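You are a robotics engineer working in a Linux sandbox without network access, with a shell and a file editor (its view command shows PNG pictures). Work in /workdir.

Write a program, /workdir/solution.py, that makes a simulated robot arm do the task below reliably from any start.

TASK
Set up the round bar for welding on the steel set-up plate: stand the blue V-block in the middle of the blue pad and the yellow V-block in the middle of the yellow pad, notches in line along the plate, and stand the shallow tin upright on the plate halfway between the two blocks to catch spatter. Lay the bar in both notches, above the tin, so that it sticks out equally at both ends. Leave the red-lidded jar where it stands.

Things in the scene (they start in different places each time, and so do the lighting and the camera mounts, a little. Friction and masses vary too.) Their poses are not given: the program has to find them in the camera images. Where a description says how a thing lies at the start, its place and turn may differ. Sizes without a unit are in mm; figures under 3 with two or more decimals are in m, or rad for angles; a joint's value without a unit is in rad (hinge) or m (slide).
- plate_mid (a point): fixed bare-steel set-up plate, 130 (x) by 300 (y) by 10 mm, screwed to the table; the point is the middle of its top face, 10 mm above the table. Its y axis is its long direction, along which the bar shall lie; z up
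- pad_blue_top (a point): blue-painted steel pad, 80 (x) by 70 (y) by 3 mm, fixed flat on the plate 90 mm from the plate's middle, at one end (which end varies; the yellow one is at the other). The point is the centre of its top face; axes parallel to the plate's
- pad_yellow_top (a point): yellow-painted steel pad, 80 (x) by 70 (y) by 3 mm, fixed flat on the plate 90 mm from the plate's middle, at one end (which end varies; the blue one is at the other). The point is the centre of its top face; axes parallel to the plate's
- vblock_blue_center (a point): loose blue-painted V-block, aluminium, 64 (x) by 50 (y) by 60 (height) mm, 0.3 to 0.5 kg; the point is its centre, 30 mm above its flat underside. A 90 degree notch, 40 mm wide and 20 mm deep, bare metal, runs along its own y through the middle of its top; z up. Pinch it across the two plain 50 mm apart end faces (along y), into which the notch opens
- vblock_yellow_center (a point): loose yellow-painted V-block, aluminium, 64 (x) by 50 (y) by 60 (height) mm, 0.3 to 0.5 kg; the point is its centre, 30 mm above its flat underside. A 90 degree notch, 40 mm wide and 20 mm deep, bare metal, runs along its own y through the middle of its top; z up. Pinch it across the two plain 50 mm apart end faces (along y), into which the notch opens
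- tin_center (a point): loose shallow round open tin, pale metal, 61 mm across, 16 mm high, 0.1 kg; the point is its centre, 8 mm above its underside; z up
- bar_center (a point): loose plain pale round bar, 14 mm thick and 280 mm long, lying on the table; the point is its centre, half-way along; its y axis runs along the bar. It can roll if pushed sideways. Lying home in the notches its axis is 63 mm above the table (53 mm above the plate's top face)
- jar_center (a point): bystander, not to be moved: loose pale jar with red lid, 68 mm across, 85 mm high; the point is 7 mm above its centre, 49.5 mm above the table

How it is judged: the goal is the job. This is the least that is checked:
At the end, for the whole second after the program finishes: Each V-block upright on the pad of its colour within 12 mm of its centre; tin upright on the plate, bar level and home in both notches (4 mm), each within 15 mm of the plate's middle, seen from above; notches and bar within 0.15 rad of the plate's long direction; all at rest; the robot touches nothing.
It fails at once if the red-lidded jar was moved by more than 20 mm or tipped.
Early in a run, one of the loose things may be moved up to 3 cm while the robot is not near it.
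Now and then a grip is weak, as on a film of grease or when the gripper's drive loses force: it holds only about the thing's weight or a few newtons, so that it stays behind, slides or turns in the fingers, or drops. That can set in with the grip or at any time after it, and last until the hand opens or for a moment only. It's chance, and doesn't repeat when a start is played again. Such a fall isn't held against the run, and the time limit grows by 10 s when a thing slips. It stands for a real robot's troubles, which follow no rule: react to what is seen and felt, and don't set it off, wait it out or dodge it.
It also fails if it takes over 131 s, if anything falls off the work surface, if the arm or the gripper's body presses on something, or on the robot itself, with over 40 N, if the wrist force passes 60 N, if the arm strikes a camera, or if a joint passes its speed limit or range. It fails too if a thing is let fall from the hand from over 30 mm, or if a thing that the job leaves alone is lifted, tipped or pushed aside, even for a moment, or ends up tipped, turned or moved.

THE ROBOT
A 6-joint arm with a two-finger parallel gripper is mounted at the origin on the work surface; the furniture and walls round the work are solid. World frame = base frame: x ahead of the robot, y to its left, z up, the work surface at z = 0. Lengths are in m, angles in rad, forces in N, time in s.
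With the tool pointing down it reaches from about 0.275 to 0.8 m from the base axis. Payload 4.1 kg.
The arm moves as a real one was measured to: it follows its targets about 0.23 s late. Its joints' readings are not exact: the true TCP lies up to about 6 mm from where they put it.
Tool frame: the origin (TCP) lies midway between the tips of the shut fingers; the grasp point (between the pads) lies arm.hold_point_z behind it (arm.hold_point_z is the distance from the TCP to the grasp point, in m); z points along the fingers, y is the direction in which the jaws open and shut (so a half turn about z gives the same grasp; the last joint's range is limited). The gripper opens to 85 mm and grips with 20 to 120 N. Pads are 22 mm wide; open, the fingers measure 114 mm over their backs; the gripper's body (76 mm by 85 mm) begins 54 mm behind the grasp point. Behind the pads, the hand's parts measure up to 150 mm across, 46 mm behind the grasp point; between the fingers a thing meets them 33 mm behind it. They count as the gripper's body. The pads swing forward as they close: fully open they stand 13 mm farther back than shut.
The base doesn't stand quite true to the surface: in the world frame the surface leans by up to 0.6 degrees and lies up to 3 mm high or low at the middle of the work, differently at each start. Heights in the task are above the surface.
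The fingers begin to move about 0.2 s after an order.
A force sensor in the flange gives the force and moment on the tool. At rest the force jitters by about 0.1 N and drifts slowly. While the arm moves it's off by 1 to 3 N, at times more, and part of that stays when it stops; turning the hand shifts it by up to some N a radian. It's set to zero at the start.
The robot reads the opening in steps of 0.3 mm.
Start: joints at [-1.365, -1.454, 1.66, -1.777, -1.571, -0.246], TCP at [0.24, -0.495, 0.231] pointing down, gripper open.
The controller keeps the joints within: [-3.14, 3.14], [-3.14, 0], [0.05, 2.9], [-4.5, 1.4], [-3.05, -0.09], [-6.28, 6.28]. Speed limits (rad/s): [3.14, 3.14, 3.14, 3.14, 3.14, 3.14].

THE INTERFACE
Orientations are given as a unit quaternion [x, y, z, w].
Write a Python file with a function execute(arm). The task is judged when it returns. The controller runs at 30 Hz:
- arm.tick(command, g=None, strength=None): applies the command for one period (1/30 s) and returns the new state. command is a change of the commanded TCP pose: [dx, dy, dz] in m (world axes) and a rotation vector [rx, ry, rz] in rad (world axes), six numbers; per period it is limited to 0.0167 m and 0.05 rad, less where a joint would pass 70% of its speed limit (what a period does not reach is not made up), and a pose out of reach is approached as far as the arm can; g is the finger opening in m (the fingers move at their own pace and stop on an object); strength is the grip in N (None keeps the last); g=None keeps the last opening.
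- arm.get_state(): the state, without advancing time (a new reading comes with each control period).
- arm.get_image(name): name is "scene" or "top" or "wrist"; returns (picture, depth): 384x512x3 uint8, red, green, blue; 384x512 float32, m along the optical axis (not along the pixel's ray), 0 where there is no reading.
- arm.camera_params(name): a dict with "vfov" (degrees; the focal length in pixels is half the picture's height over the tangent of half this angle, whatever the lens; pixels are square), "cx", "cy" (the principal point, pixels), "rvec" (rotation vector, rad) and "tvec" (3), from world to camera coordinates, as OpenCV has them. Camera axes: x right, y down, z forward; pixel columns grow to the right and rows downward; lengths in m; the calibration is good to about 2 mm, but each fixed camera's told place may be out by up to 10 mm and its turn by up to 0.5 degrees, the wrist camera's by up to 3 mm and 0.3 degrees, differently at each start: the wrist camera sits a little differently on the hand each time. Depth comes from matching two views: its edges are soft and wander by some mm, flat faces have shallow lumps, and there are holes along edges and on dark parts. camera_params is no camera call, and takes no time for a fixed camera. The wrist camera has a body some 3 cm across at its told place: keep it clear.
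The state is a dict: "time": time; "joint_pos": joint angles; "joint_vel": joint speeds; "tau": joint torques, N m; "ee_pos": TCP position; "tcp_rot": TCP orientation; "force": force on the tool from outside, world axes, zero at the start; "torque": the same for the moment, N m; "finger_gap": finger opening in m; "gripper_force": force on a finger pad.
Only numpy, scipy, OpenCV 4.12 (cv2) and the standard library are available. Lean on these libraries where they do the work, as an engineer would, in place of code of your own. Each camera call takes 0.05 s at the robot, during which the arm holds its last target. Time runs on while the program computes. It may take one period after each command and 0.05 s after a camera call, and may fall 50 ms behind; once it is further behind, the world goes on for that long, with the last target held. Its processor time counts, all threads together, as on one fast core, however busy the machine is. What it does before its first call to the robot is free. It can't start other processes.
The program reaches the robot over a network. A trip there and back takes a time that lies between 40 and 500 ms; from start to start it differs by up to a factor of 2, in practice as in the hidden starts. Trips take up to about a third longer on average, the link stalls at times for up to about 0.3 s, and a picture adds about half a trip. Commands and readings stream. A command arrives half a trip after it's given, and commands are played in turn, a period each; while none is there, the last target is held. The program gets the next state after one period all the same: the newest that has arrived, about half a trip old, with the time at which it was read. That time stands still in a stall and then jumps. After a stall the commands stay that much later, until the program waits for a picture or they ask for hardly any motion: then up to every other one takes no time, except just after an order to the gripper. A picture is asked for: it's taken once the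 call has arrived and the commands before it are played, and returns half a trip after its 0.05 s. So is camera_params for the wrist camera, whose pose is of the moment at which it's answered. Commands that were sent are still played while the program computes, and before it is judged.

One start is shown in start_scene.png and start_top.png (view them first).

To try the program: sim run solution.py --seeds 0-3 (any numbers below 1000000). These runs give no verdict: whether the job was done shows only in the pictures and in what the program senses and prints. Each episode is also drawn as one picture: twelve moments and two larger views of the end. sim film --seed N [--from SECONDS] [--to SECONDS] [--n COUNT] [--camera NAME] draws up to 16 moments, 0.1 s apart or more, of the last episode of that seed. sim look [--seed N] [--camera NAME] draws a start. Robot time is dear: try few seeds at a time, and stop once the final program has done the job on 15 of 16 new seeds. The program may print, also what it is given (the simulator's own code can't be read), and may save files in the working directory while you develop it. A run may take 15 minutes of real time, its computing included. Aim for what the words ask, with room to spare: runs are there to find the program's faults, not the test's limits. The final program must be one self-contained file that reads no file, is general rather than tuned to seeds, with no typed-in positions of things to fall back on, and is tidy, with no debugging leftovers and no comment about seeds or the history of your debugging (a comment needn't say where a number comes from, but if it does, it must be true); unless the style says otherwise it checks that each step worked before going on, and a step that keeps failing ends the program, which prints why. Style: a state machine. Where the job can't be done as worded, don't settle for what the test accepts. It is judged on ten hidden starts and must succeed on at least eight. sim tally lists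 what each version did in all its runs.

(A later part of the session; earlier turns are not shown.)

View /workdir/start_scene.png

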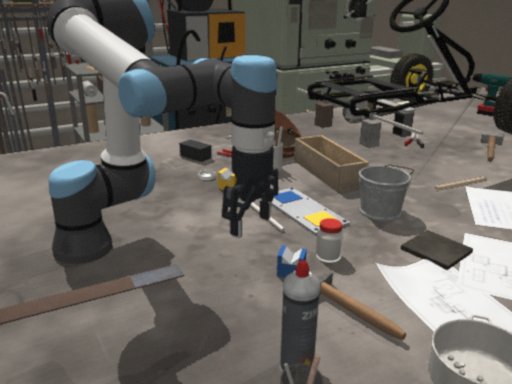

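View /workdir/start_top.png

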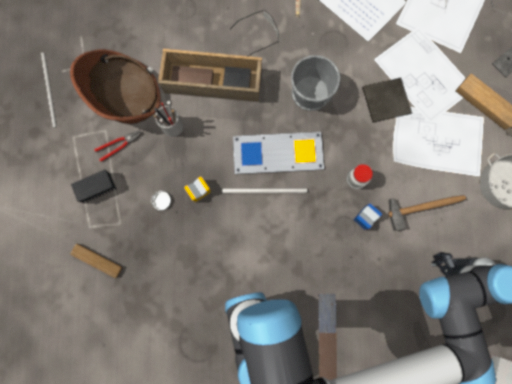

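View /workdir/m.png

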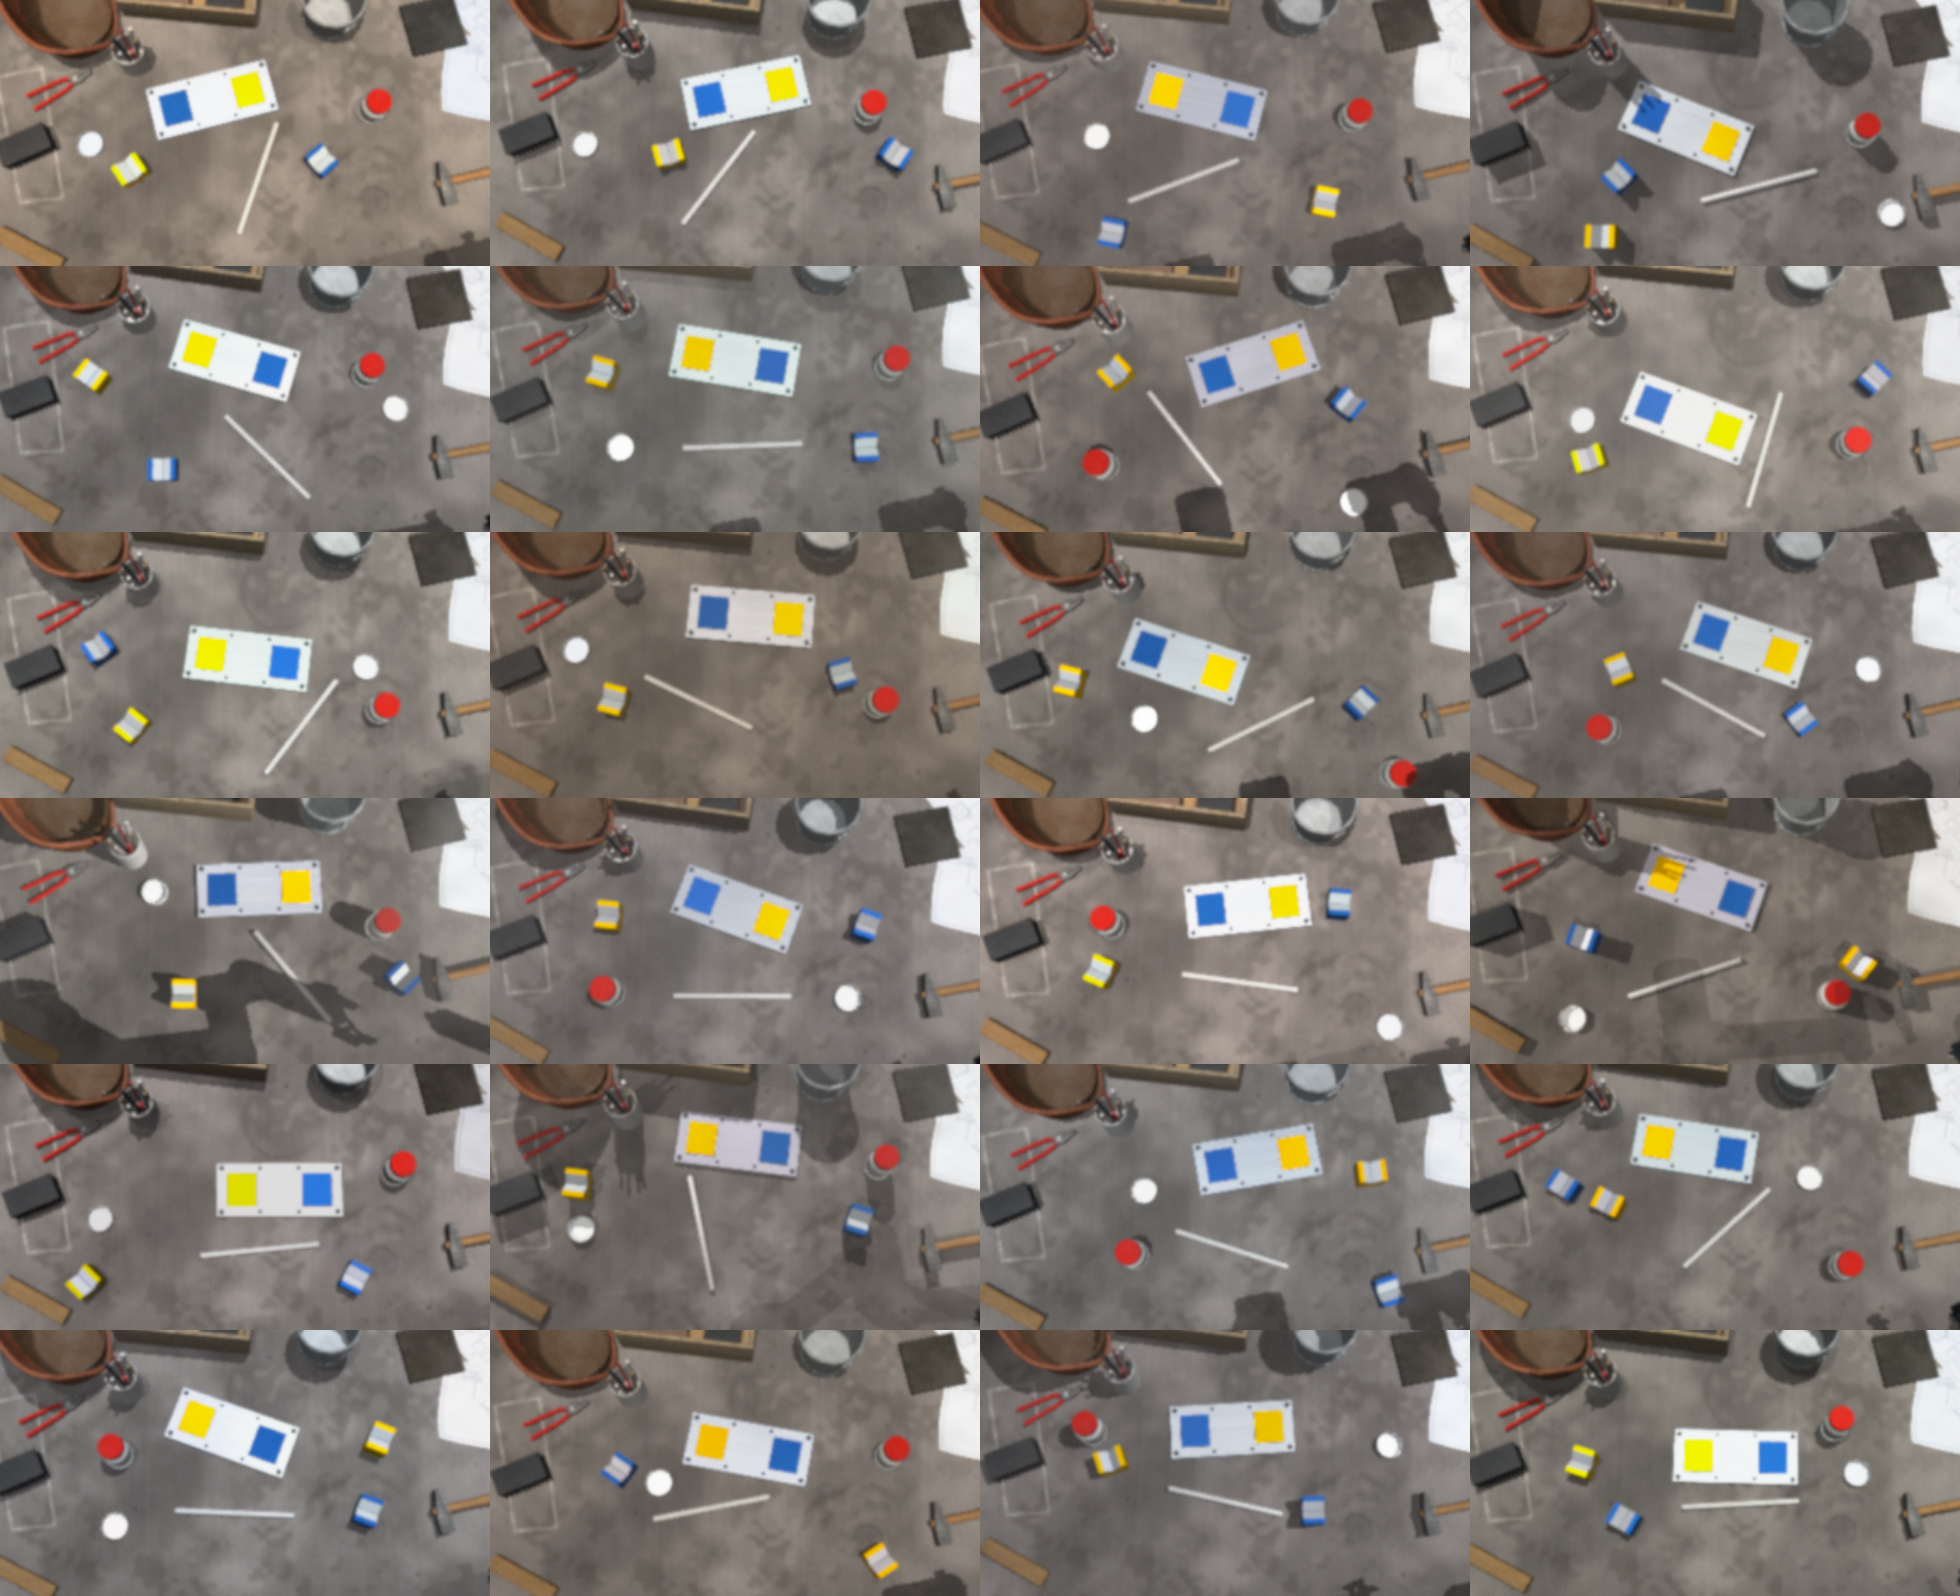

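```bash
cd /workdir; cat > solution.py <<'E'
"""Sets up a round bar for welding: tin and V-blocks onto the plate, the bar into the notches.

The top camera finds things roughly; the wrist camera measures each one before it is
gripped and again after it is put down. Grasps and paths are checked against a height
map. The sequence is the state machine in class Job. Poses are 4x4 matrices; m, rad, N, s.
"""
import itertools
from collections import Counter, namedtuple

import cv2
import numpy as np
from scipy import ndimage
from scipy.optimize import least_squares
from scipy.spatial.transform import Rotation

RATE = 30
TIME_LIMIT, TIME_PER_SLIP, TIME_PER_MOVE = 131.0, 10.0, 12.0
MAX_TRIES = 5
REACH = (0.275, 0.80)
UP = np.array([0.0, 0.0, 1.0])

PLATE_HALF = np.array([0.065, 0.150])
PAD_OFFSET, PAD_THICKNESS = 0.090, 0.003
BLOCK_HALF, NOTCH_DEPTH = np.array([0.032, 0.025, 0.030]), 0.020
TIN_RADIUS, TIN_HEIGHT, TIN_WALL = 0.0305, 0.016, 0.0015
BAR_RADIUS, BAR_LENGTH, BAR_ABOVE_PLATE = 0.007, 0.280, 0.053
HUES = {"blue": (98, 125), "yellow": (19, 40)}

FULL_OPEN, PAD_LENGTH, PAD_HALF_WIDTH = 0.085, 0.0375, 0.011
PALM = 0.0517                       # a held thing meets the hand this far behind the TCP

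# half: half sizes; grip: N; clearance: under the thing while carried; speed: while carried
Kind = namedtuple("Kind", "half grip clearance speed")
BLOCK = Kind(BLOCK_HALF, 40.0, 0.028, 0.25)
KINDS = {
    "tin": Kind(np.array([TIN_RADIUS, TIN_RADIUS, TIN_HEIGHT / 2]), 25.0, 0.020, 0.25),
    "blue": BLOCK,
    "yellow": BLOCK,
    "bar": Kind(np.array([BAR_RADIUS, BAR_LENGTH / 2, BAR_RADIUS]), 40.0, 0.018, 0.18),
}


class Failure(Exception):
    """The job can't go on; the message says why."""


# ---------------------------------------------------------------- geometry

def pose(rot=None, pos=(0.0, 0.0, 0.0)):
    out = np.eye(4)
    if rot is not None:
        out[:3, :3] = rot
    out[:3, 3] = pos
    return out


def turn(axis, angle):
    return Rotation.from_rotvec(np.asarray(axis, float) * angle).as_matrix()


def rotvec(rot):
    return Rotation.from_matrix(rot).as_rotvec()


def unit(v):
    return v / np.linalg.norm(v)


def frame(y, z):
    """The rotation whose y axis is y and whose z axis is as near to z as can be."""
    y = unit(np.asarray(y, float))
    x = unit(np.cross(y, z))
    return np.column_stack([x, y, np.cross(x, y)])


def level(v):
    return unit(np.array([v[0], v[1], 0.0]))


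def heading(angle):
    return np.array([np.cos(angle), np.sin(angle), 0.0])


def to_world(at, points):
    return points @ at[:3, :3].T + at[:3, 3]


def to_local(at, points):
    return (points - at[:3, 3]) @ at[:3, :3]


def raised(at, dz):
    return pose(at[:3, :3], at[:3, 3] + dz * UP)


def tilt(at):
    return np.arccos(np.clip(at[2, 2], -1, 1))


def yaw_between(a, b):
    """The turn about the vertical that takes pose a's y axis to pose b's."""
    u, v = a[:2, 1], b[:2, 1]
    return np.arctan2(u[0] * v[1] - u[1] * v[0], u @ v)


def lattice(low, high, step=0.008):
    axes = [np.linspace(a, b, int(np.ceil(abs(b - a) / step)) + 1) for a, b in zip(low, high)]
    return np.stack(np.meshgrid(*axes), -1).reshape(-1, 3)


def thin(points, count):
    return points[::max(1, len(points) // count)]


def disc(radius):
    return cv2.getStructuringElement(cv2.MORPH_ELLIPSE, (2 * int(round(radius)) + 1,) * 2)


def fit_plane(points, tolerance):
    """(a, b, c) of the dominant plane z = a x + b y + c."""
    points = thin(points, 1500)
    rows, z = np.column_stack([points[:, :2], np.ones(len(points))]), points[:, 2]
    picks = np.random.default_rng(0).integers(len(points), size=(60, 3))
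    planes = (np.linalg.pinv(rows[picks]) @ z[picks, None])[..., 0]
    plane = planes[np.argmax((np.abs(planes @ rows.T - z) < tolerance).sum(1))]
    for _ in range(2):
        near = np.abs(rows @ plane - z) < tolerance
        plane = np.linalg.lstsq(rows[near], z[near], rcond=None)[0]
    return plane


def bounding_rectangle(points):
    """Centre, side lengths and the first side's direction of the points seen from above."""
    centre, size, angle = cv2.minAreaRect((points[:, :2] * 1000).astype(np.float32))
    return np.array(centre) / 1000, np.array(size) / 1000, np.radians(angle)


# ---------------------------------------------------------------- the hand's shape

def tip_retreat(gap):
    """How far the fingertips stand behind the TCP at an opening."""
    return 0.013 * (gap / FULL_OPEN) ** 2


def hand_points(gap):
    """Points that fill the fingers, links, body and camera, in the tool frame."""
    tip, inner, knuckle = -tip_retreat(gap), gap / 2, 0.063 + 0.012 * gap / FULL_OPEN
    finger = np.vstack([
        lattice((-0.011, inner, tip), (0.011, inner + 0.0145, tip - 0.040), 0.006),
        lattice((-0.014, inner, tip - 0.040), (0.014, inner + 0.024, tip - 0.048)),
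        lattice((-0.019, inner, tip - 0.048), (0.019, knuckle, -0.100))])
    body = lattice((-0.038, -0.043, -0.072), (0.038, 0.043, -0.130), 0.012)
    camera = lattice((0.030, -0.030, -0.120), (0.096, 0.050, -0.160), 0.012)
    return np.vstack([finger, finger * (1, -1, 1), body, camera])


def thing_points(name):
    half = KINDS[name].half
    points = lattice(-half, half)
    if name == "tin":
        return points[np.hypot(*points[:, :2].T) <= TIN_RADIUS + 0.002]
    return points


# ---------------------------------------------------------------- seeing

class View:
    """One picture as world points, with heights above the table."""

    def __init__(self, rgb, depth, params, camera):
        self.focal = depth.shape[0] / 2 / np.tan(np.radians(params["vfov"]) / 2)
        self.camera, self.depth = camera, depth
        self.hsv = cv2.cvtColor(rgb, cv2.COLOR_RGB2HSV)
        self.paleness = np.log(rgb.min(2).astype(np.float32) + 8)
        self.valid = depth > 0
        filled = np.where(self.valid, depth, cv2.medianBlur(depth, 5))
        row, col = np.indices(depth.shape, np.float32)
        local = np.dstack([(col - params["cx"]) / self.focal * filled,
                           (row - params["cy"]) / self.focal * filled, filled])
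        self.points = cv2.transform(local.astype(np.float32), camera[:3])
        # Pixels on a depth edge float between foreground and background.
        step = cv2.morphologyEx(filled, cv2.MORPH_GRADIENT, disc(1))
        self.firm = self.valid & (step < 0.002 + 5 * filled / self.focal)
        low = self.valid & (np.abs(self.points[..., 2]) < 0.035)
        if low.sum() < 2000:
            raise Failure("the camera doesn't see the table")
        self.table = fit_plane(self.points[::3, ::3][low[::3, ::3]], 0.0015 + 0.001 * camera[2, 3])
        self.height = np.where(filled > 0, self.height_of(self.points), 0).astype(np.float32)

    def height_of(self, p):
        a, b, c = map(float, self.table)
        return p[..., 2] - (a * p[..., 0] + b * p[..., 1] + c)

    def pixels(self, length):
        return length * self.focal / self.camera[2, 3]

    def coloured(self, colour):
        low, high = HUES[colour]
        return (cv2.inRange(self.hsv, (low, 120, 35), (high, 255, 255)) > 0) & self.valid

    def within(self, xy, radius):
        return np.hypot(self.points[..., 0] - xy[0], self.points[..., 1] - xy[1]) < radius

    def reachable(self):
        return self.valid & self.within((0, 0), REACH[1]) & ~self.within((0, 0), 0.2)

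    def blobs(self, mask, join=0.0):
        """The connected parts of a mask, largest first; parts nearer than join count as one."""
        grown = cv2.dilate(mask.astype(np.uint8), disc(self.pixels(join / 2)))
        labels = cv2.connectedComponents(grown)[1] * mask
        sizes = np.bincount(labels.ravel())[1:]
        return [labels == i + 1 for i in np.argsort(-sizes)[:4] if sizes[i] >= 15]

    def ridges(self, image, width):
        """By how much the image stands out in stripes narrower than width."""
        size = 2 * int(self.pixels(width / 2)) + 1
        return cv2.morphologyEx(image, cv2.MORPH_TOPHAT, np.ones((size, size), np.uint8))


def find_plate(view):
    """The pose of the plate's top face, with y towards the blue pad, or None."""
    pads = {}
    for colour in HUES:
        pads[colour] = []
        for blob in view.blobs(view.coloured(colour) & (np.abs(view.height - 0.013) < 0.010)):
            points = view.points[cv2.morphologyEx(blob.astype(np.uint8), cv2.MORPH_OPEN, disc(1)) > 0]
            if len(points) > 100:
                centre, size, _ = bounding_rectangle(points)
                if np.abs(np.sort(size) - (0.070, 0.080)).max() < 0.016:
                    pads[colour].append(np.append(centre, np.median(points[:, 2])))
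    for blue, yellow in itertools.product(pads["blue"], pads["yellow"]):
        if abs(np.linalg.norm(blue - yellow) - 2 * PAD_OFFSET) < 0.012:
            return pose(frame(blue - yellow, UP), (blue + yellow) / 2 - PAD_THICKNESS * UP)
    return None


def block_blob(view, colour, region):
    mask = view.coloured(colour) & region & (view.height > 0.028) & (view.height < 0.12)
    blobs = view.blobs(mask, join=0.05)
    return blobs[0] if blobs else None


def longest_rod(points):
    """Centre, direction and seen length of the best bar-long straight run among the points."""
    points = thin(points, 600)
    best = (None, None, 0.0)
    if len(points) < 30:
        return best
    for a, b in points[np.random.default_rng(0).integers(len(points), size=(250, 2))]:
        if not 0.06 < np.linalg.norm(b - a) < BAR_LENGTH:
            continue
        direction = unit(b - a)
        along = (points - a) @ direction
        near = np.linalg.norm(points - a - along[:, None] * direction, axis=1) < 0.008
        along = along[near]
        along = along[np.abs(along - np.median(along)) < 0.6 * BAR_LENGTH]
        seen = 0.01 * len(np.unique(np.floor(along / 0.01))) + 1e-5 * len(along)
        if seen > best[2]:
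            best = (a + direction * (along.min() + along.max()) / 2, direction, seen)
    return best


def spot(view, name, plate, ruled_out):
    """A thing's rough pose from the top camera, or None. Places in ruled_out are passed over."""
    region = view.reachable()
    for xy in ruled_out:
        region &= ~view.within(xy, 0.04)
    if name in HUES:
        blob = block_blob(view, name, region)
        return None if blob is None else pose(pos=view.points[blob].mean(0))
    on_plate = (np.abs(to_local(plate, view.points)[..., :2]) < PLATE_HALF + 0.008).all(-1)
    region &= ~on_plate & (view.height < 0.03) & (view.hsv[..., 1] < 90)
    if name == "bar":
        pale = view.ridges(view.paleness, 0.03) > 0.28
        centre, direction, seen = longest_rod(view.points[region & pale])
        return pose(frame(level(direction), UP), centre) if seen > 0.14 else None
    # The tin is paler inside than outside nearly all the way round, shadows or not.
    smooth = cv2.blur(view.paleness, (3, 3))

    def shifted(radius, angle):
        return np.roll(smooth, np.rint(view.pixels(radius) * heading(angle)[:2]).astype(int), (0, 1))[region]
    contrast = [shifted(0.020, a) - shifted(0.042, a) for a in np.arange(16) * np.pi / 8]
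    score = np.sort(contrast, axis=0)[2:10].mean(0)
    return pose(pos=view.points[region][np.argmax(score)]) if score.max() > 0.2 else None


def block_distance(p):
    """Signed distance from the V-block's surface, in its own frame."""
    q = np.abs(p) - BLOCK_HALF
    box = np.linalg.norm(np.maximum(q, 0), axis=-1) + np.minimum(q.max(-1), 0)
    notch = (p[..., 2] - (BLOCK_HALF[2] - NOTCH_DEPTH) - np.abs(p[..., 0])) / np.sqrt(2)
    return np.maximum(box, notch)


def refine(start, points, distance):
    """The pose near start that puts the points on a shape, and the share of points it explains."""
    def moved(x):
        return start @ pose(Rotation.from_rotvec(x[:3] * 20).as_matrix(), x[3:])

    def residuals(x):
        return np.append(distance(to_local(moved(x), points)), 0.2 * x)
    x = least_squares(residuals, np.zeros(6), loss="soft_l1", f_scale=0.001, x_scale=0.01,
                      ftol=1e-3, max_nfev=15).x
    return moved(x), np.mean(np.abs(distance(to_local(moved(x), points))) < 0.002)


def measure_block(view, colour):
    """The block's pose, whichever face it lies on, or None."""
    blob = block_blob(view, colour, view.valid)
    if blob is None or blob.sum() < 300:
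        return None
    outline = np.zeros(blob.shape, np.uint8)
    cv2.fillConvexPoly(outline, cv2.convexHull(cv2.findNonZero(blob.astype(np.uint8))), 1)
    mask = (outline > 0) & view.firm & (view.height > 0.02)
    if mask.sum() < 300 or outline[[0, -1]].any() or outline[:, [0, -1]].any():
        return None
    points = view.points[mask].astype(float)
    top = np.percentile(points[:, 2], 92)
    centre, _, angle = bounding_rectangle(points[points[:, 2] > top - 0.025])
    sample = thin(points, 400)
    starts = []
    for rot in Rotation.create_group("O").as_matrix():
        if (rot[0] + rot[1])[:2] @ (1, 2) > 0:         # one of each pair of look-alike turns
            at = pose(turn(UP, angle) @ rot, np.append(centre, top - np.abs(rot[2]) @ BLOCK_HALF))
            starts.append((np.abs(block_distance(to_local(at, sample))).mean(), at))
    fits = []
    for _, start in sorted(starts, key=lambda s: s[0]):
        fits.append(refine(start, sample, block_distance))
        if fits[-1][1] > 0.9:
            break
    at, share = max(fits, key=lambda f: f[1])
    if share < 0.7:
        return None
    # Faces seen edge-on don't hold the fit sideways, so centre it between the outlines.
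    local = to_local(at, points)
    local = local[np.abs(block_distance(local)) < 0.003]
    middle = np.percentile(local, (0.3, 99.7), axis=0).mean(0)
    return at @ pose(pos=middle * (np.abs(at[2, :3]) < 0.7))


def measure_tin(view, near):
    """The tin's pose from its rim and floor, or None."""
    mask = view.valid & (view.ridges(view.height, 0.012) > 0.003) & (view.height < 0.05)
    mask &= view.within(near, 0.2) & (view.hsv[..., 1] < 90)
    rim, cell, radius = view.points[mask].astype(float), 0.002, TIN_RADIUS - TIN_WALL / 2
    votes = np.zeros((201, 201), np.float32)
    votes[tuple(np.rint((rim[:, :2] - near) / cell + 100).astype(int).T)] = 1
    ring = cv2.circle(np.zeros((41, 41), np.float32), (20, 20), round(radius / cell), 1)
    score = cv2.filter2D(cv2.dilate(votes, disc(1)), -1, ring / ring.sum(), borderType=cv2.BORDER_CONSTANT)
    if score.max() < 0.5:
        return None
    centre = near + (np.array(np.unravel_index(np.argmax(score), score.shape)) - 100) * cell
    inside = view.points[view.firm & view.within(centre, radius - 0.008) & (view.height < 0.04)]
    if len(inside) < 60:
        return None
    a, b, c = fit_plane(inside.astype(float), 0.001)
    normal = unit(np.array([-a, -b, 1.0]))
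    floor = pose(frame(np.cross(normal, (1, 0, 0)), normal), np.append(centre, centre @ (a, b) + c))
    # The thin rim's depth is blurred, so follow its pixels' rays to the rim's known height.
    rim, eye = to_local(floor, rim), to_local(floor, view.camera[:3, 3])
    rim = rim[np.abs(np.hypot(rim[:, 0], rim[:, 1]) - radius) < 0.006]
    rim = eye + (rim - eye) * ((TIN_HEIGHT - TIN_WALL - eye[2]) / (rim[:, 2:] - eye[2]))
    shift = least_squares(lambda s: np.linalg.norm(rim[:, :2] - s, axis=1) - radius, np.zeros(2),
                          loss="soft_l1", f_scale=0.001).x
    return floor @ pose(pos=np.append(shift, TIN_HEIGHT / 2 - TIN_WALL))


def bar_distance(p):
    return np.hypot(p[..., 0], p[..., 2]) - BAR_RADIUS


def measure_bar(view):
    """The pose of the part of the bar that is in view (or None), and whether that is all of it."""
    pale = view.valid & (view.hsv[..., 1] < 90) & (view.height > 0.006) & (view.height < 0.14)
    centre, direction, seen = longest_rod(view.points[pale & (view.ridges(view.height, 0.03) > 0.003)])
    if seen < 0.12:
        return None, False
    at = pose(frame(direction, UP), centre - 0.005 * UP)
    points = view.points[pale].astype(float)
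    local = to_local(at, points)
    keep = (np.abs(local[:, 1]) < 0.75 * BAR_LENGTH) & (bar_distance(local) < 0.008)
    points, local, firm = points[keep], local[keep], view.firm[pale][keep]
    crest = firm & (np.abs(local[:, 1]) < BAR_LENGTH / 2) & (np.abs(local[:, 0]) < 0.008)
    if crest.sum() < 100:
        return None, False
    at, _ = refine(at, thin(points[crest], 500), bar_distance)
    at[:3, :3] = frame(at[:3, 1], UP)
    local = to_local(at, points)
    along = np.sort(local[(np.abs(local[:, 0]) < 0.004) & (np.abs(local[:, 2] - BAR_RADIUS) < 0.003), 1])
    run = max(np.split(along, np.flatnonzero(np.diff(along) > 0.02) + 1), key=len)
    if len(run) < 100:
        return None, False
    return at @ pose(pos=(0, (run[0] + run[-1]) / 2, 0)), abs(run[-1] - run[0] - BAR_LENGTH) < 0.012


def finger_offset(view, tool, gap):
    """By how much the wrist camera misplaces the open finger pads, in the tool frame."""
    points = to_local(tool, view.points[view.firm & (view.depth < 0.2)])
    top = -tip_retreat(gap) - PAD_LENGTH
    x, y, z = points.T
    mid_pad = (z > top + 0.008) & (z < top + 0.026)
    faces = [mid_pad & (np.abs(x) < 0.007) & (np.abs(y - side * gap / 2) < 0.006) for side in (-1, 1)]
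    if min(face.sum() for face in faces) < 30:
        return np.zeros(3)
    dy = np.mean([np.median(y[face]) for face in faces])
    outward = np.abs(y - dy) - gap / 2
    front = mid_pad & (outward > 0.0015) & (outward < 0.005) & (np.abs(x - PAD_HALF_WIDTH) < 0.006)
    dx = np.median(x[front]) - PAD_HALF_WIDTH if front.sum() > 30 else 0.0
    return np.clip([dx, dy, 0.0], -0.004, 0.004)


# ---------------------------------------------------------------- planning

class HeightMap:
    """Heights above the table of everything round the robot, as last seen."""
    CELL, SIZE = 0.004, 500

    def __init__(self):
        self.grid = np.zeros((self.SIZE, self.SIZE), np.float32)
        self.table = np.zeros(3)

    def cells(self, points):
        index = np.clip(np.rint(points[..., :2] / self.CELL).astype(int) + self.SIZE // 2, 0, self.SIZE - 1)
        return index[..., 0], index[..., 1]

    def height_of(self, points):
        return points[..., 2] - points[..., :2] @ self.table[:2] - self.table[2]

    def update(self, view, mask):
        seen = np.full_like(self.grid, -1)
        np.maximum.at(seen, self.cells(view.points[mask]), np.maximum(view.height[mask], 0))
        self.grid = np.where(seen >= 0, seen, self.grid)

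    def erase(self, points, margin):
        mask = np.zeros(self.grid.shape, np.uint8)
        cv2.fillConvexPoly(mask, cv2.convexHull(np.column_stack(self.cells(points)[::-1]).astype(np.int32)), 1)
        self.grid[cv2.dilate(mask, disc(margin / self.CELL)) > 0] = 0

    def grown(self, margin, above=-1.0):
        """The map widened by margin, without what is lower than above."""
        return cv2.dilate(np.where(self.grid > above, self.grid, np.float32(-1)), disc(margin / self.CELL))

    def headroom(self, grid, points):
        """How far the points could sink before one meets the grid; the last axis but one is reduced."""
        return (self.height_of(points) - grid[self.cells(points)]).min(-1)

    def route(self, start, goal, body, clearance, detours):
        """Waypoints (x, y, z) for a level move that keeps the body (tool frame) clear and low."""
        grid, share = self.grown(0.02), np.linspace(0, 1, 25)
        spin = rotvec(goal[:3, :3] @ start[:3, :3].T)
        body = body @ start[:3, :3].T
        body = body[np.argsort(body[:, 2])]
        body = body[np.unique(np.rint(body[:, :2] / 0.012), axis=0, return_index=True)[1]]
        swept = body @ Rotation.from_rotvec(share[:, None] * spin).as_matrix().transpose(0, 2, 1)
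        a, b = start[:3, 3] * (1, 1, 0), goal[:3, 3] * (1, 1, 0)
        options = []
        for reach, angle in [(0, 0)] + list(itertools.product(detours, np.arange(10) * np.pi / 5)):
            via = (a + b) / 2 + reach * heading(angle)
            path = bezier(a, via, b, share)
            radius = np.hypot(path[:, 0], path[:, 1])
            if reach == 0 or REACH[0] + 0.03 < radius[3:-3].min() and radius.max() < REACH[1] - 0.03:
                z = clearance - self.headroom(grid, path[:, None] + swept).min()
                length = np.linalg.norm(np.diff(path, axis=0), axis=1).sum()
                options.append((length + 5 * z + 0.05 * reach, via, z))
        _, via, z = min(options, key=lambda o: o[0])
        return via, z


def bezier(a, via, b, share):
    s = share[:, None]
    return (1 - s) ** 2 * a + 2 * s * (1 - s) * via + s ** 2 * b


Grasp = namedtuple("Grasp", "tool opening width cost")


def both_ways(grasps):
    flip = pose(turn(UP, np.pi))
    return [g._replace(tool=g.tool @ f) for g in grasps for f in (np.eye(4), flip)]


def righting_turn(at):
    """Axis and angle (up to a quarter turn) that bring a toppled block nearer to upright."""
    axis = level(at[:3, 1] if abs(at[2, 1]) < 0.7 else at[:3, 0])
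    angle = np.arctan2(np.cross(at[:3, 2], UP) @ axis, at[2, 2])
    return axis, np.clip(angle, -np.pi / 2, np.pi / 2)


def toppled(at):
    return tilt(at) > 0.7


def block_grasps(at):
    """Pinches across the end faces; the hand may lean to keep its links off a neighbour."""
    if toppled(at):
        jaw, angle = righting_turn(at)
        leans, shifts = [-angle / 2], [0.0]
    else:
        jaw = at[:3, 1] if abs(at[2, 1]) > 0.06 else level(at[:3, 1])
        leans, shifts = [0.0, 0.35, -0.35, 0.6, -0.6, 0.8, -0.8], [0.0, 0.008, -0.008, 0.016, -0.016]
    width = 2 * BLOCK_HALF[np.argmax(np.abs(jaw @ at[:3, :3]))]
    grasps = []
    for lean, shift, play in itertools.product(leans, shifts, (0.028, 0.018, 0.011)):
        rot = turn(jaw, lean) @ frame(jaw, -UP)
        back = np.abs(rot[:, 2] @ at[:3, :3]) @ BLOCK_HALF
        tip = at[:3, 3] + rot[:, 2] * (PALM - 0.007 - back) + rot[:, 0] * shift
        cost = 3 * abs(lean) + 60 * abs(shift) + 30 * (0.028 - play)
        grasps.append(Grasp(pose(rot, tip), min(width + play, FULL_OPEN), width, cost))
    return both_ways(grasps)


def tin_grasps(at):
    normal = at[:3, 2] if tilt(at) > 0.07 else UP
    tip = at[:3, 3] - normal * (TIN_HEIGHT / 2 - 0.003 + tip_retreat(2 * TIN_RADIUS))
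    return [Grasp(pose(frame(np.cross(normal, heading(angle)), -normal), tip),
                  2 * TIN_RADIUS + play, 2 * TIN_RADIUS, 30 * (0.024 - play))
            for angle in np.arange(24) * np.pi / 12 for play in (0.024, 0.012)]


def bar_grasps(at):
    axis = at[:3, 1] if abs(at[2, 1]) > 0.03 else level(at[:3, 1])
    rot = frame(np.cross(UP, axis), -frame(axis, UP)[:, 2])
    return both_ways([
        Grasp(pose(rot, at[:3, 3] + shift * axis + rot[:, 2] * (BAR_RADIUS - 0.003)),
              2 * BAR_RADIUS + play, 2 * BAR_RADIUS, 60 * abs(shift) + 30 * (0.026 - play))
        for shift in (0.0, 0.015, -0.015, 0.03, -0.03, 0.045, -0.045) for play in (0.026, 0.016, 0.009)])


# ---------------------------------------------------------------- moving

class Robot:
    """Smooth moves, guarded moves, the gripper and the cameras."""

    def __init__(self, arm):
        self.arm, self.state = arm, arm.get_state()
        self.target = self.tool()
        self.params = {name: arm.camera_params(name) for name in ("top", "wrist")}
        self.top_camera, wrist = (
            np.linalg.inv(pose(Rotation.from_rotvec(p["rvec"]).as_matrix(), p["tvec"]))
            for p in self.params.values())
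        self.mount = np.linalg.inv(self.target) @ wrist

    def tool(self):
        return pose(Rotation.from_quat(self.state["tcp_rot"]).as_matrix(), self.state["ee_pos"])

    @property
    def gap(self):
        return self.state["finger_gap"]

    def step(self, target=None, **gripper):
        target = self.target if target is None else target
        change = np.append(target[:3, 3] - self.target[:3, 3], rotvec(target[:3, :3] @ self.target[:3, :3].T))
        self.state, self.target = self.arm.tick(change, **gripper), target

    def wait_until(self, done, timeout):
        for _ in range(int(timeout * RATE)):
            if done():
                return True
            self.step()
        return done()

    def lag(self):
        tool = self.tool()
        return (np.linalg.norm(tool[:3, 3] - self.target[:3, 3])
                + 0.15 * np.linalg.norm(rotvec(tool[:3, :3] @ self.target[:3, :3].T)))

    def settle(self, tolerance=0.0004):
        """Waits for the arm to arrive, and makes up for motion that the controller cut short."""
        for _ in range(2):
            if self.wait_until(lambda: self.lag() < tolerance, 1.6):
                return
            goal, self.target = self.target, self.tool()
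            if np.linalg.norm(goal[:3, 3] - self.target[:3, 3]) > 0.05:
                break
            self.move(goal, 0.05)
        raise Failure("the arm can't reach its target")

    def move(self, goal, speed=0.4, via=None, stop=lambda: False):
        """Moves the target to goal, straight or bent towards via. False if stop() ended it early."""
        start = self.target
        a, b = start[:3, 3], goal[:3, 3]
        via = (a + b) / 2 if via is None else via
        spin = rotvec(goal[:3, :3] @ start[:3, :3].T)
        length = np.linalg.norm(via - a) + np.linalg.norm(b - via)
        duration = max(1.5 * length / speed, 1.5 * np.linalg.norm(spin) / 1.35, np.sqrt(6 * length / 1.5))
        time = np.linspace(0, 1, int(duration * RATE) + 2)[1:]
        share = time * time * (3 - 2 * time)
        for s, point in zip(share, bezier(a, via, b, share)):
            self.step(pose(turn(spin, s) @ start[:3, :3], point))
            if stop():
                return False
        return True

    def force(self, periods=4):
        readings = []
        for _ in range(periods):
            self.step()
            readings.append(self.state["force"])
        return np.mean(readings, axis=0)

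    def back_off(self, dz):
        """Withdraws the part of a descent that the arm hasn't made yet."""
        rise = max(self.state["ee_pos"][2] + dz - self.target[2, 3], 0.0)
        steps = int(rise / 0.015) + 1
        for _ in range(steps):
            self.step(raised(self.target, rise / steps))

    def descend(self, z, speed, zero, limit):
        """Goes down to z, slowing towards it. False if it met something and backed off."""
        def pushed():
            return self.state["force"][2] - zero[2] > limit
        goal = raised(self.target, z - self.target[2, 3])
        if self.move(goal, speed, stop=pushed):
            self.wait_until(lambda: pushed() or self.lag() < 0.003, 1.5)
        if pushed():
            self.back_off(0.002)
            return False
        return True

    def feel_down(self, z, zero, limit):
        """Creeps down until something bears the hand up (True) or z is reached (False)."""
        for _ in range(12 * RATE):
            if self.state["force"][2] - zero[2] > limit:
                self.back_off(0.0)
                return True
            if self.state["ee_pos"][2] < z + 0.0005:
                break
            # The target leads the arm by a few mm at most, however late the link is.
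            lowest = max(z, self.state["ee_pos"][2] - 0.004)
            self.step(raised(self.target, np.clip(lowest - self.target[2, 3], -0.012 / RATE, 0.0)))
        return False

    def open(self, gap):
        self.step(g=gap)
        return self.wait_until(lambda: self.gap > gap - 0.003, 2.5)

    def close(self, strength):
        """Shuts the fingers and waits until they have stopped."""
        start, readings = self.gap, {}
        self.step(g=0.0, strength=strength)

        def stopped():
            readings[self.state["time"]] = self.gap
            recent = list(readings.values())[-6:]
            return len(recent) == 6 and max(recent) < start - 0.002 and np.ptp(recent) < 0.0005
        self.wait_until(stopped, 2.5)

    def nearer_way_round(self, goal, flipped):
        return min((goal, flipped), key=self.turning_cost)

    def turning_cost(self, goal):
        """Prefers short turns of the hand that keep the last joint near the middle of its range."""
        angle = yaw_between(self.target, goal)
        swing = np.arctan2(goal[1, 3], goal[0, 3]) - np.arctan2(self.target[1, 3], self.target[0, 3])
        last_joint = self.state["joint_pos"][5] + swing - angle
        return abs(angle) + 2 * max(abs(last_joint) - np.pi, 0.0)

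    def view(self, name):
        rgb, depth = self.arm.get_image(name)
        self.state = self.arm.get_state()
        camera = self.top_camera if name == "top" else self.tool() @ self.mount
        return View(rgb, depth, self.params[name], camera)

    def own_pixels(self, view, name):
        """The pixels of a view that show the robot itself."""
        if name == "top":
            labels, _ = ndimage.label(cv2.dilate((view.height > 0.11).astype(np.uint8), disc(2)))
            mask = np.isin(labels, np.unique(labels[view.height > 0.3]))
        else:
            x, y, z = cv2.split(cv2.transform(view.points, np.linalg.inv(self.tool())[:3]))
            mask = (np.abs(x) < 0.05) & (np.abs(y) < 0.09) & (z < 0.005) & view.valid
        return cv2.dilate(mask.astype(np.uint8), disc(5)) > 0


# ---------------------------------------------------------------- the job

class Job:
    """The state machine: each state is a method that returns the next one (None at the end)."""

    def __init__(self, arm):
        self.robot, self.map = Robot(arm), HeightMap()
        self.plate = None
        self.poses = {}                 # each thing's last known pose
        self.bar_rest = None            # where the bar lay on the table
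        self.placed = set()
        self.ruled_out = {name: [] for name in KINDS}
        self.tries, self.slips = Counter(), 0
        self.name = None                # the thing being worked on, and how it is held and moved:
        self.grasp = self.in_hand = self.drop_off = self.via = self.held = None
        self.sure_grip = False

    def run(self):
        state = self.survey
        try:
            while state:
                state = state()
            self.say("done: everything was seen in its place")
        except Failure as why:
            self.say(f"giving up in state '{state.__name__}': {why}")

    # ---- helpers

    def say(self, text):
        print(f"[{self.robot.state['time']:6.1f} s] {text}")

    def count(self, step):
        self.tries[step] += 1
        if self.tries[step] > MAX_TRIES:
            raise Failure(f"{MAX_TRIES} tries to {step} have failed")

    def look(self, name):
        """Takes a picture with the hand empty and enters it in the height map."""
        view = self.robot.view(name)
        own = self.robot.own_pixels(view, name)
        view.valid &= ~own
        view.firm &= ~own
        self.map.update(view, view.valid if name == "top" else view.firm)
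        if name == "wrist":
            self.map.table = view.table
        return view

    def travel(self, goal):
        """Takes the empty hand to goal, over whatever is in the way."""
        robot = self.robot
        _, z = self.map.route(robot.target, goal, hand_points(FULL_OPEN), 0.03, detours=())
        for at in (robot.target, goal):
            robot.move(raised(at, max(z - at[2, 3], 0.0)))
        robot.move(goal)

    def look_over(self, xy, camera_height, along=None):
        """A wrist picture of a place, with the picture's long side along the given direction."""
        robot = self.robot
        jaw = level(robot.target[:3, 1] if along is None else along)

        def stand(side):
            rot = frame(side * jaw, -UP)
            camera = np.append(xy, camera_height) + 0.13 * camera_height * rot[:, 0]
            tcp = camera - rot @ robot.mount[:3, 3]
            radius = np.hypot(*tcp[:2])
            tcp[:2] *= np.clip(radius, REACH[0] + 0.02, REACH[1] - 0.03) / radius
            return pose(rot, tcp)
        robot.step(g=FULL_OPEN)
        self.travel(robot.nearer_way_round(stand(1), stand(-1)))
        robot.settle()
        return self.look("wrist")

    def measure(self, view, name):
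        if name == "bar":
            at, whole = measure_bar(view)
            if at is not None and not whole:
                self.poses[name] = at
            return at if whole else None
        return measure_tin(view, self.poses[name][:2, 3]) if name == "tin" else measure_block(view, name)

    def home(self, name):
        """Where a thing belongs."""
        if name == "bar":
            blue, yellow = self.poses["blue"][:3, 3], self.poses["yellow"][:3, 3]
            middle = np.append((blue + yellow)[:2] / 2, self.plate[2, 3] + BAR_ABOVE_PLATE)
            return pose(frame(blue - yellow, UP), middle)
        if name == "tin":
            return self.plate @ pose(pos=(0, 0, TIN_HEIGHT / 2))
        side = 1 if name == "blue" else -1
        return self.plate @ pose(pos=(0, side * PAD_OFFSET, PAD_THICKNESS + BLOCK_HALF[2]))

    def at_home(self, name):
        error = np.linalg.inv(self.home(name)) @ self.poses[name]
        off, askew = np.hypot(*error[:2, 3]), np.arccos(min(abs(error[1, 1]), 1.0))
        good = off < 0.006 and abs(error[2, 3]) < 0.0035
        if name == "bar":
            good &= askew < 0.03 and abs(error[0, 3]) < 0.003
        else:
            good &= tilt(error) < 0.08 and (name == "tin" or askew < 0.05)
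        if off < 0.03:
            self.say(f"{name} is {np.round(error[:3, 3] * 1000, 1)} mm from its place"
                     + ("" if name == "tin" else f", {askew:.3f} rad askew") + ("" if good else ": not good enough"))
        return good

    def bar_in_the_way(self):
        axis = to_world(self.poses["bar"], lattice((0, -BAR_LENGTH / 2, 0), (0, BAR_LENGTH / 2, 0)))
        return self.tries["place the bar"] and (np.abs(to_local(self.plate, axis)[:, :2]) < PLATE_HALF).all(1).any()

    def ready_for_bar(self):
        return self.placed >= {"tin", "blue", "yellow"}

    def destination(self):
        at = self.poses[self.name]
        if self.name in HUES and toppled(at):
            rot = turn(*righting_turn(at)) @ at[:3, :3]
            sink = np.abs(at[2, :3]) @ BLOCK_HALF - np.abs(rot[2]) @ BLOCK_HALF
            return raised(pose(rot, at[:3, 3]), -sink)
        if self.name == "bar" and not self.ready_for_bar():
            return self.bar_rest
        return self.home(self.name)

    def crowding(self, grids, points):
        """A cost that grows as the free space round the points shrinks; infinite if there is none."""
        for cost, grid in grids:
            if self.map.headroom(grid, points) > 0.002:
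                return cost
        return np.inf

    def grids(self, at):
        """The obstacles that stand above the underside of the thing at this pose, at several margins."""
        base = self.map.height_of(to_world(at, thing_points(self.name))).min()
        return [(cost, self.map.grown(margin, base + 0.006))
                for cost, margin in ((0.0, 0.016), (0.5, 0.012), (1.5, 0.008), (4.0, 0.004))]

    def plan(self):
        """The best grasp and the tool pose that puts the thing down, or None."""
        name, at, goal = self.name, self.poses[self.name], self.destination()
        grasps = {"tin": tin_grasps, "bar": bar_grasps}.get(name, block_grasps)(at)
        spins = np.arange(24) * np.pi / 12 if name == "tin" else [0] if toppled(at) else [0, np.pi]
        here, there = self.grids(at), self.grids(goal)
        hands = {opening: hand_points(opening) for opening in {g.opening for g in grasps}}
        best, best_cost = None, np.inf
        for cost, grasp in sorted(((g.cost + 0.3 * self.robot.turning_cost(g.tool), g) for g in grasps),
                                  key=lambda c: c[0]):
            if cost >= best_cost:
                break
            cost += self.crowding(here, to_world(grasp.tool, hands[grasp.opening]))
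            if cost >= best_cost:
                continue
            hand = hand_points(grasp.width + 0.012)
            for spin in spins:
                tool = pose(turn(UP, spin) @ goal[:3, :3], goal[:3, 3]) @ np.linalg.inv(self.as_gripped(grasp)) @ grasp.tool
                total = cost + 0.3 * abs(yaw_between(grasp.tool, tool))
                if total < best_cost:
                    total += self.crowding(there, to_world(tool, hand))
                if total < best_cost:
                    best, best_cost = (grasp, tool), total
        return best

    def as_gripped(self, grasp):
        """The thing's pose for the grasp, rid of tilts so small that they are errors of measurement."""
        at = self.poses[self.name]
        if self.name == "bar":
            return pose(frame(grasp.tool[:3, 0], -grasp.tool[:3, 2]), at[:3, 3])
        return pose(frame(level(at[:3, 1]), UP), at[:3, 3]) if tilt(at) < 0.06 else at

    def let_go(self):
        return abs(self.robot.gap - self.grasp.width) > 0.005

    def note_hold(self):
        """Remembers the pixels and depths of the held thing."""
        view = self.robot.view("wrist")
        local = to_local(self.robot.tool() @ self.in_hand, view.points)
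        inside = (np.abs(local) < KINDS[self.name].half + 0.003).all(-1)
        if self.name == "tin":
            inside &= np.hypot(local[..., 0], local[..., 1]) < TIN_RADIUS - 0.005
        else:
            inside &= self.map.height_of(view.points) > self.map.height_of(view.points[inside]).min(initial=1) + 0.005
        self.held = (inside & view.firm, view.depth)

    def hold_unchanged(self):
        if self.let_go():
            return False
        (mask, before), depth = self.held, self.robot.arm.get_image("wrist")[1]
        change = np.abs(depth - before)[mask & (depth > 0)]
        return len(change) > 50 and np.percentile(change, 85) < 0.003

    # ---- states

    def survey(self):
        self.count("find the plate and the loose things")
        view = self.look("top")
        self.plate = find_plate(view)
        if self.plate is None:
            return self.survey
        self.poses = {name: spot(view, name, self.plate, []) for name in KINDS}
        missing = [name for name, at in self.poses.items() if at is None]
        if missing:
            self.say(f"not seen: {', '.join(missing)}")
            return self.survey
        return self.measure_plate

    def measure_plate(self):
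        self.count("measure the plate")
        robot = self.robot
        view = self.look_over(self.plate[:2, 3], 0.35, self.plate[:3, 1])
        plate = find_plate(view)
        if plate is None:
            return self.measure_plate
        offset = finger_offset(robot.view("wrist"), robot.tool(), robot.gap)
        robot.mount[:3, 3] -= offset
        plate[:3, 3] -= robot.tool()[:3, :3] @ offset
        # Both cameras have now seen the plate, which shows how far the top one is out.
        shift = plate[:3, 3] - self.plate[:3, 3]
        for at in (robot.top_camera, *self.poses.values()):
            at[:3, 3] += shift
        self.plate = plate
        return self.choose

    def choose(self):
        waiting = [name for name in KINDS if name not in self.placed]
        if not waiting:
            return None
        self.name = "bar" if self.bar_in_the_way() else waiting[0]
        return self.locate

    def locate(self):
        """Measures the thing from close by, both before gripping it and to check where it was left."""
        name = self.name
        for wide in (False, True):
            at = self.poses[name]
            height = 0.46 if wide else 0.36 if name == "bar" else 0.31
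            view = self.look_over(at[:2, 3], height, at[:3, 1] if name == "bar" else None)
            found = self.measure(view, name)
            if found is not None:
                self.poses[name] = found
                if wide or np.linalg.norm(found[:2, 3] - at[:2, 3]) > 0.06:
                    self.count(f"get a close look at the {name}")
                    return self.locate
                break
        else:
            return self.search
        if name == "bar" and self.bar_rest is None:
            self.bar_rest = found
        if (name != "bar" or self.ready_for_bar()) and self.at_home(name):
            self.placed.add(name)
            return self.inspect if self.ready_for_bar() else self.choose
        return self.grip

    def search(self):
        """Swings the arm aside and looks for a lost thing with the top camera."""
        name, robot = self.name, self.robot
        self.count(f"find the {name}")
        self.say(f"{name} isn't where it was expected")
        self.ruled_out[name] = self.ruled_out[name][-1:] + [self.poses[name][:2, 3]]
        side = np.copysign(1.25, robot.target[1, 3]) * (-1) ** (self.tries[f"find the {name}"] + 1)
        for bearing in (side / 2, side):
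            self.travel(pose(frame(level(robot.target[:3, 1]), -UP), 0.45 * heading(bearing) + 0.3 * UP))
        robot.settle(0.005)
        found = spot(self.look("top"), name, self.plate, self.ruled_out[name][:-1])
        if found is None:
            return self.search
        self.poses[name] = found
        return self.locate

    def grip(self):
        name, robot, at = self.name, self.robot, self.poses[self.name]
        self.count(f"place the {name}")
        if robot.state["time"] > TIME_LIMIT + TIME_PER_SLIP * self.slips - TIME_PER_MOVE:
            raise Failure(f"no time is left to move the {name}")
        self.map.erase(to_world(at, thing_points(name)), 0.008)
        plan = self.plan()
        if plan is None:
            raise Failure(f"there is no room for the fingers round the {name} or its place")
        self.grasp, self.drop_off = plan
        tool = self.grasp.tool
        self.in_hand = np.linalg.inv(tool) @ self.as_gripped(self.grasp)
        robot.step(g=self.grasp.opening)
        _, z = self.map.route(robot.target, tool, hand_points(FULL_OPEN), 0.02, detours=())
        robot.move(raised(robot.target, max(z - robot.target[2, 3], 0.0)))
        robot.move(raised(tool, max(z - tool[2, 3], 2 * KINDS[name].half[2] + 0.02)))
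        robot.settle(0.002)
        zero = robot.force(3)
        if not robot.descend(tool[2, 3] + 0.004, 0.10, zero, 8.0):
            self.say(f"the fingers met something on the way down to the {name}")
            return self.withdraw
        if robot.feel_down(tool[2, 3], zero, 5.0):
            robot.move(raised(robot.target, 0.002))
        robot.close(KINDS[name].grip)
        if self.let_go():
            self.say(f"missed the {name}: the fingers stopped at {robot.gap * 1000:.1f} mm")
            return self.release
        self.note_hold()
        return self.lift

    def lift(self):
        robot, kind = self.robot, KINDS[self.name]
        body = np.vstack([hand_points(self.grasp.width), to_world(self.in_hand, thing_points(self.name))])
        self.via, z = self.map.route(robot.target, self.drop_off, body, kind.clearance, detours=(0.12, 0.24, 0.36))
        self.via[2] = z = max(z, self.drop_off[2, 3] + kind.clearance, robot.target[2, 3] + kind.clearance)
        start = robot.target
        if robot.move(raised(start, z - start[2, 3]), 0.15, stop=self.let_go):
            robot.settle(0.003)
        self.sure_grip = self.hold_unchanged()
        if self.sure_grip:
            return self.carry
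        self.drop_off = start
        return self.slipped

    def carry(self):
        robot = self.robot
        above = raised(self.drop_off, self.via[2] - self.drop_off[2, 3])
        if robot.move(above, KINDS[self.name].speed, self.via, stop=self.let_go):
            robot.settle(0.002)
        self.sure_grip = self.hold_unchanged()
        return self.lower if self.sure_grip else self.slipped

    def slipped(self):
        """The thing has left the fingers or shifted in them."""
        robot, name = self.robot, self.name
        self.slips += 1
        self.poses[name] = robot.tool() @ self.in_hand
        robot.settle(0.002)
        robot.force(6)
        if robot.gap < 0.005:
            self.say(f"{name} has slipped out of the fingers")
            return self.withdraw
        self.say(f"{name} has shifted in the fingers: setting it down")
        return self.lower

    def lower(self):
        """Lowers the thing until it is borne up; slowly all the way if it has shifted in the fingers."""
        robot, z = self.robot, self.drop_off[2, 3]
        if np.linalg.norm(robot.target[:2, 3] - self.drop_off[:2, 3]) > 0.005:
            z = self.grasp.tool[2, 3]
        zero = robot.force(3)
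        if self.sure_grip:
            robot.descend(z + 0.005, 0.06, zero, 8.0)
        robot.feel_down(z - 0.005, zero, 6.0)
        self.poses[self.name] = robot.tool() @ self.in_hand
        return self.release

    def release(self):
        if not self.robot.open(min(max(self.grasp.width, self.robot.gap) + 0.012, FULL_OPEN)):
            raise Failure("the fingers don't open")
        return self.withdraw

    def withdraw(self):
        robot = self.robot
        robot.move(raised(robot.target, 0.085), 0.25)
        return self.locate

    def inspect(self):
        """Checks everything on the plate in one picture; what is out of place is done again."""
        view = self.look_over(self.plate[:2, 3], 0.36, self.plate[:3, 1])
        for name in KINDS:
            if name in self.placed:
                found = self.measure(view, name)
                if found is not None:
                    self.poses[name] = found
                if found is None or not self.at_home(name):
                    self.count(f"confirm the {name}")
                    self.placed -= {name, "bar"}
        return self.choose


def execute(arm):
    Job(arm).run()
E
cat > off.py <<'E'
import pickle,sys,time,numpy as np,cv2
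from solution import *
def mk(im,d,p): return View(im,d,p,np.linalg.inv(pose(Rotation.from_rotvec(p['rvec']).as_matrix(),p['tvec'])))
def sh(at): return None if at is None else (at[:3,3].round(4),at[:3,1].round(3),at[:3,2].round(3))
def T(l,f):
    t=time.process_time(); r=f(); print(l,round(time.process_time()-t,3),end=' '); return r
if __name__=='__main__':
    D=pickle.load(open('data/p43.pkl','rb'))
    v=T('view',lambda:mk(*D['top'][:3])); pl=T('plate',lambda:find_plate(v)); print(sh(pl))
    for n in KINDS: print(sh(T(n,lambda:spot(v,n,pl,[]))))
    for k in ['w0','w1','w2','w3','w4']:
        v=mk(*D[k][:3]); s=D[k][3]; print(k,v.table,finger_offset(v,pose(Rotation.from_quat(s['tcp_rot']).as_matrix(),s['ee_pos']),s['finger_gap']))
        print(sh(T('plate',lambda:find_plate(v))))
        for c in HUES:
            a=T(c,lambda:measure_block(v,c)); print(sh(a), a is not None and v.height_of(a[:3,3]))
        a=T('tin',lambda:measure_tin(v,np.array([.57,.38]))); print(sh(a), a is not None and v.height_of(a[:3,3]))
        a,w=T('bar',lambda:measure_bar(v)); print(sh(a),w, a is not None and v.height_of(a[:3,3]))
E
python3 off.py
```

```text
view 0.033 plate 0.01 (array([ 0.5972, -0.0452,  0.0196]), array([-0.379, -0.925, -0.013]), array([-0.005, -0.012,  1.   ]))
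tin 0.048 (array([0.5847, 0.3852, 0.015 ]), array([0., 1., 0.]), array([0., 0., 1.]))
blue 0.007 (array([ 0.4627, -0.3276,  0.0597]), array([0., 1., 0.]), array([0., 0., 1.]))
yellow 0.006 (array([0.5378, 0.2888, 0.06  ]), array([0., 1., 0.]), array([0., 0., 1.]))
bar 0.02 (array([0.4782, 0.0971, 0.0188]), array([-0.065, -0.998,  0.   ]), array([0., 0., 1.]))
w0 [0.0113801  0.00915002 0.00252056] [-0.00065887  0.00115502  0.        ]
plate 0.008 None
blue 0.015 (array([ 0.464 , -0.3349,  0.0348]), array([-0.859,  0.512, -0.02 ]), array([-0.023,  0.   ,  1.   ])) 0.030092590470772854
yellow 0.006 None False
tin 0.005 None False
bar 0.02 (array([0.4654, 0.03  , 0.0149]), array([-0.051, -0.999, -0.014]), array([-0.001, -0.014,  1.   ])) False 0.006812515809770891
w1 [0.01069715 0.01302923 0.00129873] [-0.00076546  0.0011401   0.        ]
plate 0.009 (array([ 0.5969, -0.0384,  0.0171]), array([-0.363, -0.932, -0.016]), array([-0.006, -0.015,  1.   ]))
blue 0.007 None False
yellow 0.009 None False
tin 0.016 (array([0.543 , 0.2211, 0.0167]), array([ 0.  ,  1.  , -0.02]), array([0.009, 0.02 , 1.   ])) 0.0067129698524241894
bar 0.022 (array([0.4722, 0.0998, 0.0144]), array([-0.058, -0.998, -0.013]), array([-0.001, -0.013,  1.   ])) True 0.006746905389289891
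w2 [0.00804794 0.01568814 0.00047265] [-0.00070377  0.00117571  0.        ]
plate 0.007 None
blue 0.008 None False
yellow 0.017 (array([0.5391, 0.3148, 0.0396]), array([0.899, 0.438, 0.03 ]), array([-0.026, -0.015,  1.   ])) 0.02980789357347156
tin 0.015 (array([0.5722, 0.3906, 0.0196]), array([0.   , 1.   , 0.019]), array([-0.002, -0.019,  1.   ])) 0.00837192626199311
bar 0.016 (array([0.478 , 0.1715, 0.0137]), array([0.042, 0.999, 0.017]), array([-0.001, -0.017,  1.   ])) False 0.006689341303713144
w3 [0.00020006 0.0168504  0.00344125] [-0.00067601  0.00124206  0.        ]
plate 0.005 None
blue 0.009 None False
yellow 0.021 (array([0.5279, 0.3363, 0.039 ]), array([0.898, 0.439, 0.009]), array([ 0.008,  0.004, -1.   ])) 0.029833381874014454
tin 0.017 (array([0.5007, 0.4201, 0.017 ]), array([0.   , 1.   , 0.017]), array([ 0.   , -0.017,  1.   ])) 0.006339061106912455
bar 0.023 (array([0.4754, 0.1226, 0.0124]), array([-0.054, -0.998, -0.017]), array([-0.001, -0.017,  1.   ])) False 0.006801054584552725
w4 [0.00279271 0.01387023 0.00517302] [-0.00065748  0.00117441  0.        ]
plate 0.01 (array([ 0.5955, -0.0399,  0.0162]), array([-0.362, -0.932, -0.013]), array([-0.005, -0.012,  1.   ]))
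blue 0.012 None False
yellow 0.011 None False
tin 0.016 (array([0.5105, 0.198 , 0.0159]), array([0.   , 1.   , 0.009]), array([-0.008, -0.009,  1.   ])) 0.006517725188344457
bar 0.02 (array([0.4713, 0.0899, 0.0144]), array([0.057, 0.998, 0.014]), array([-0.001, -0.014,  1.   ])) False 0.006699570589658842
```

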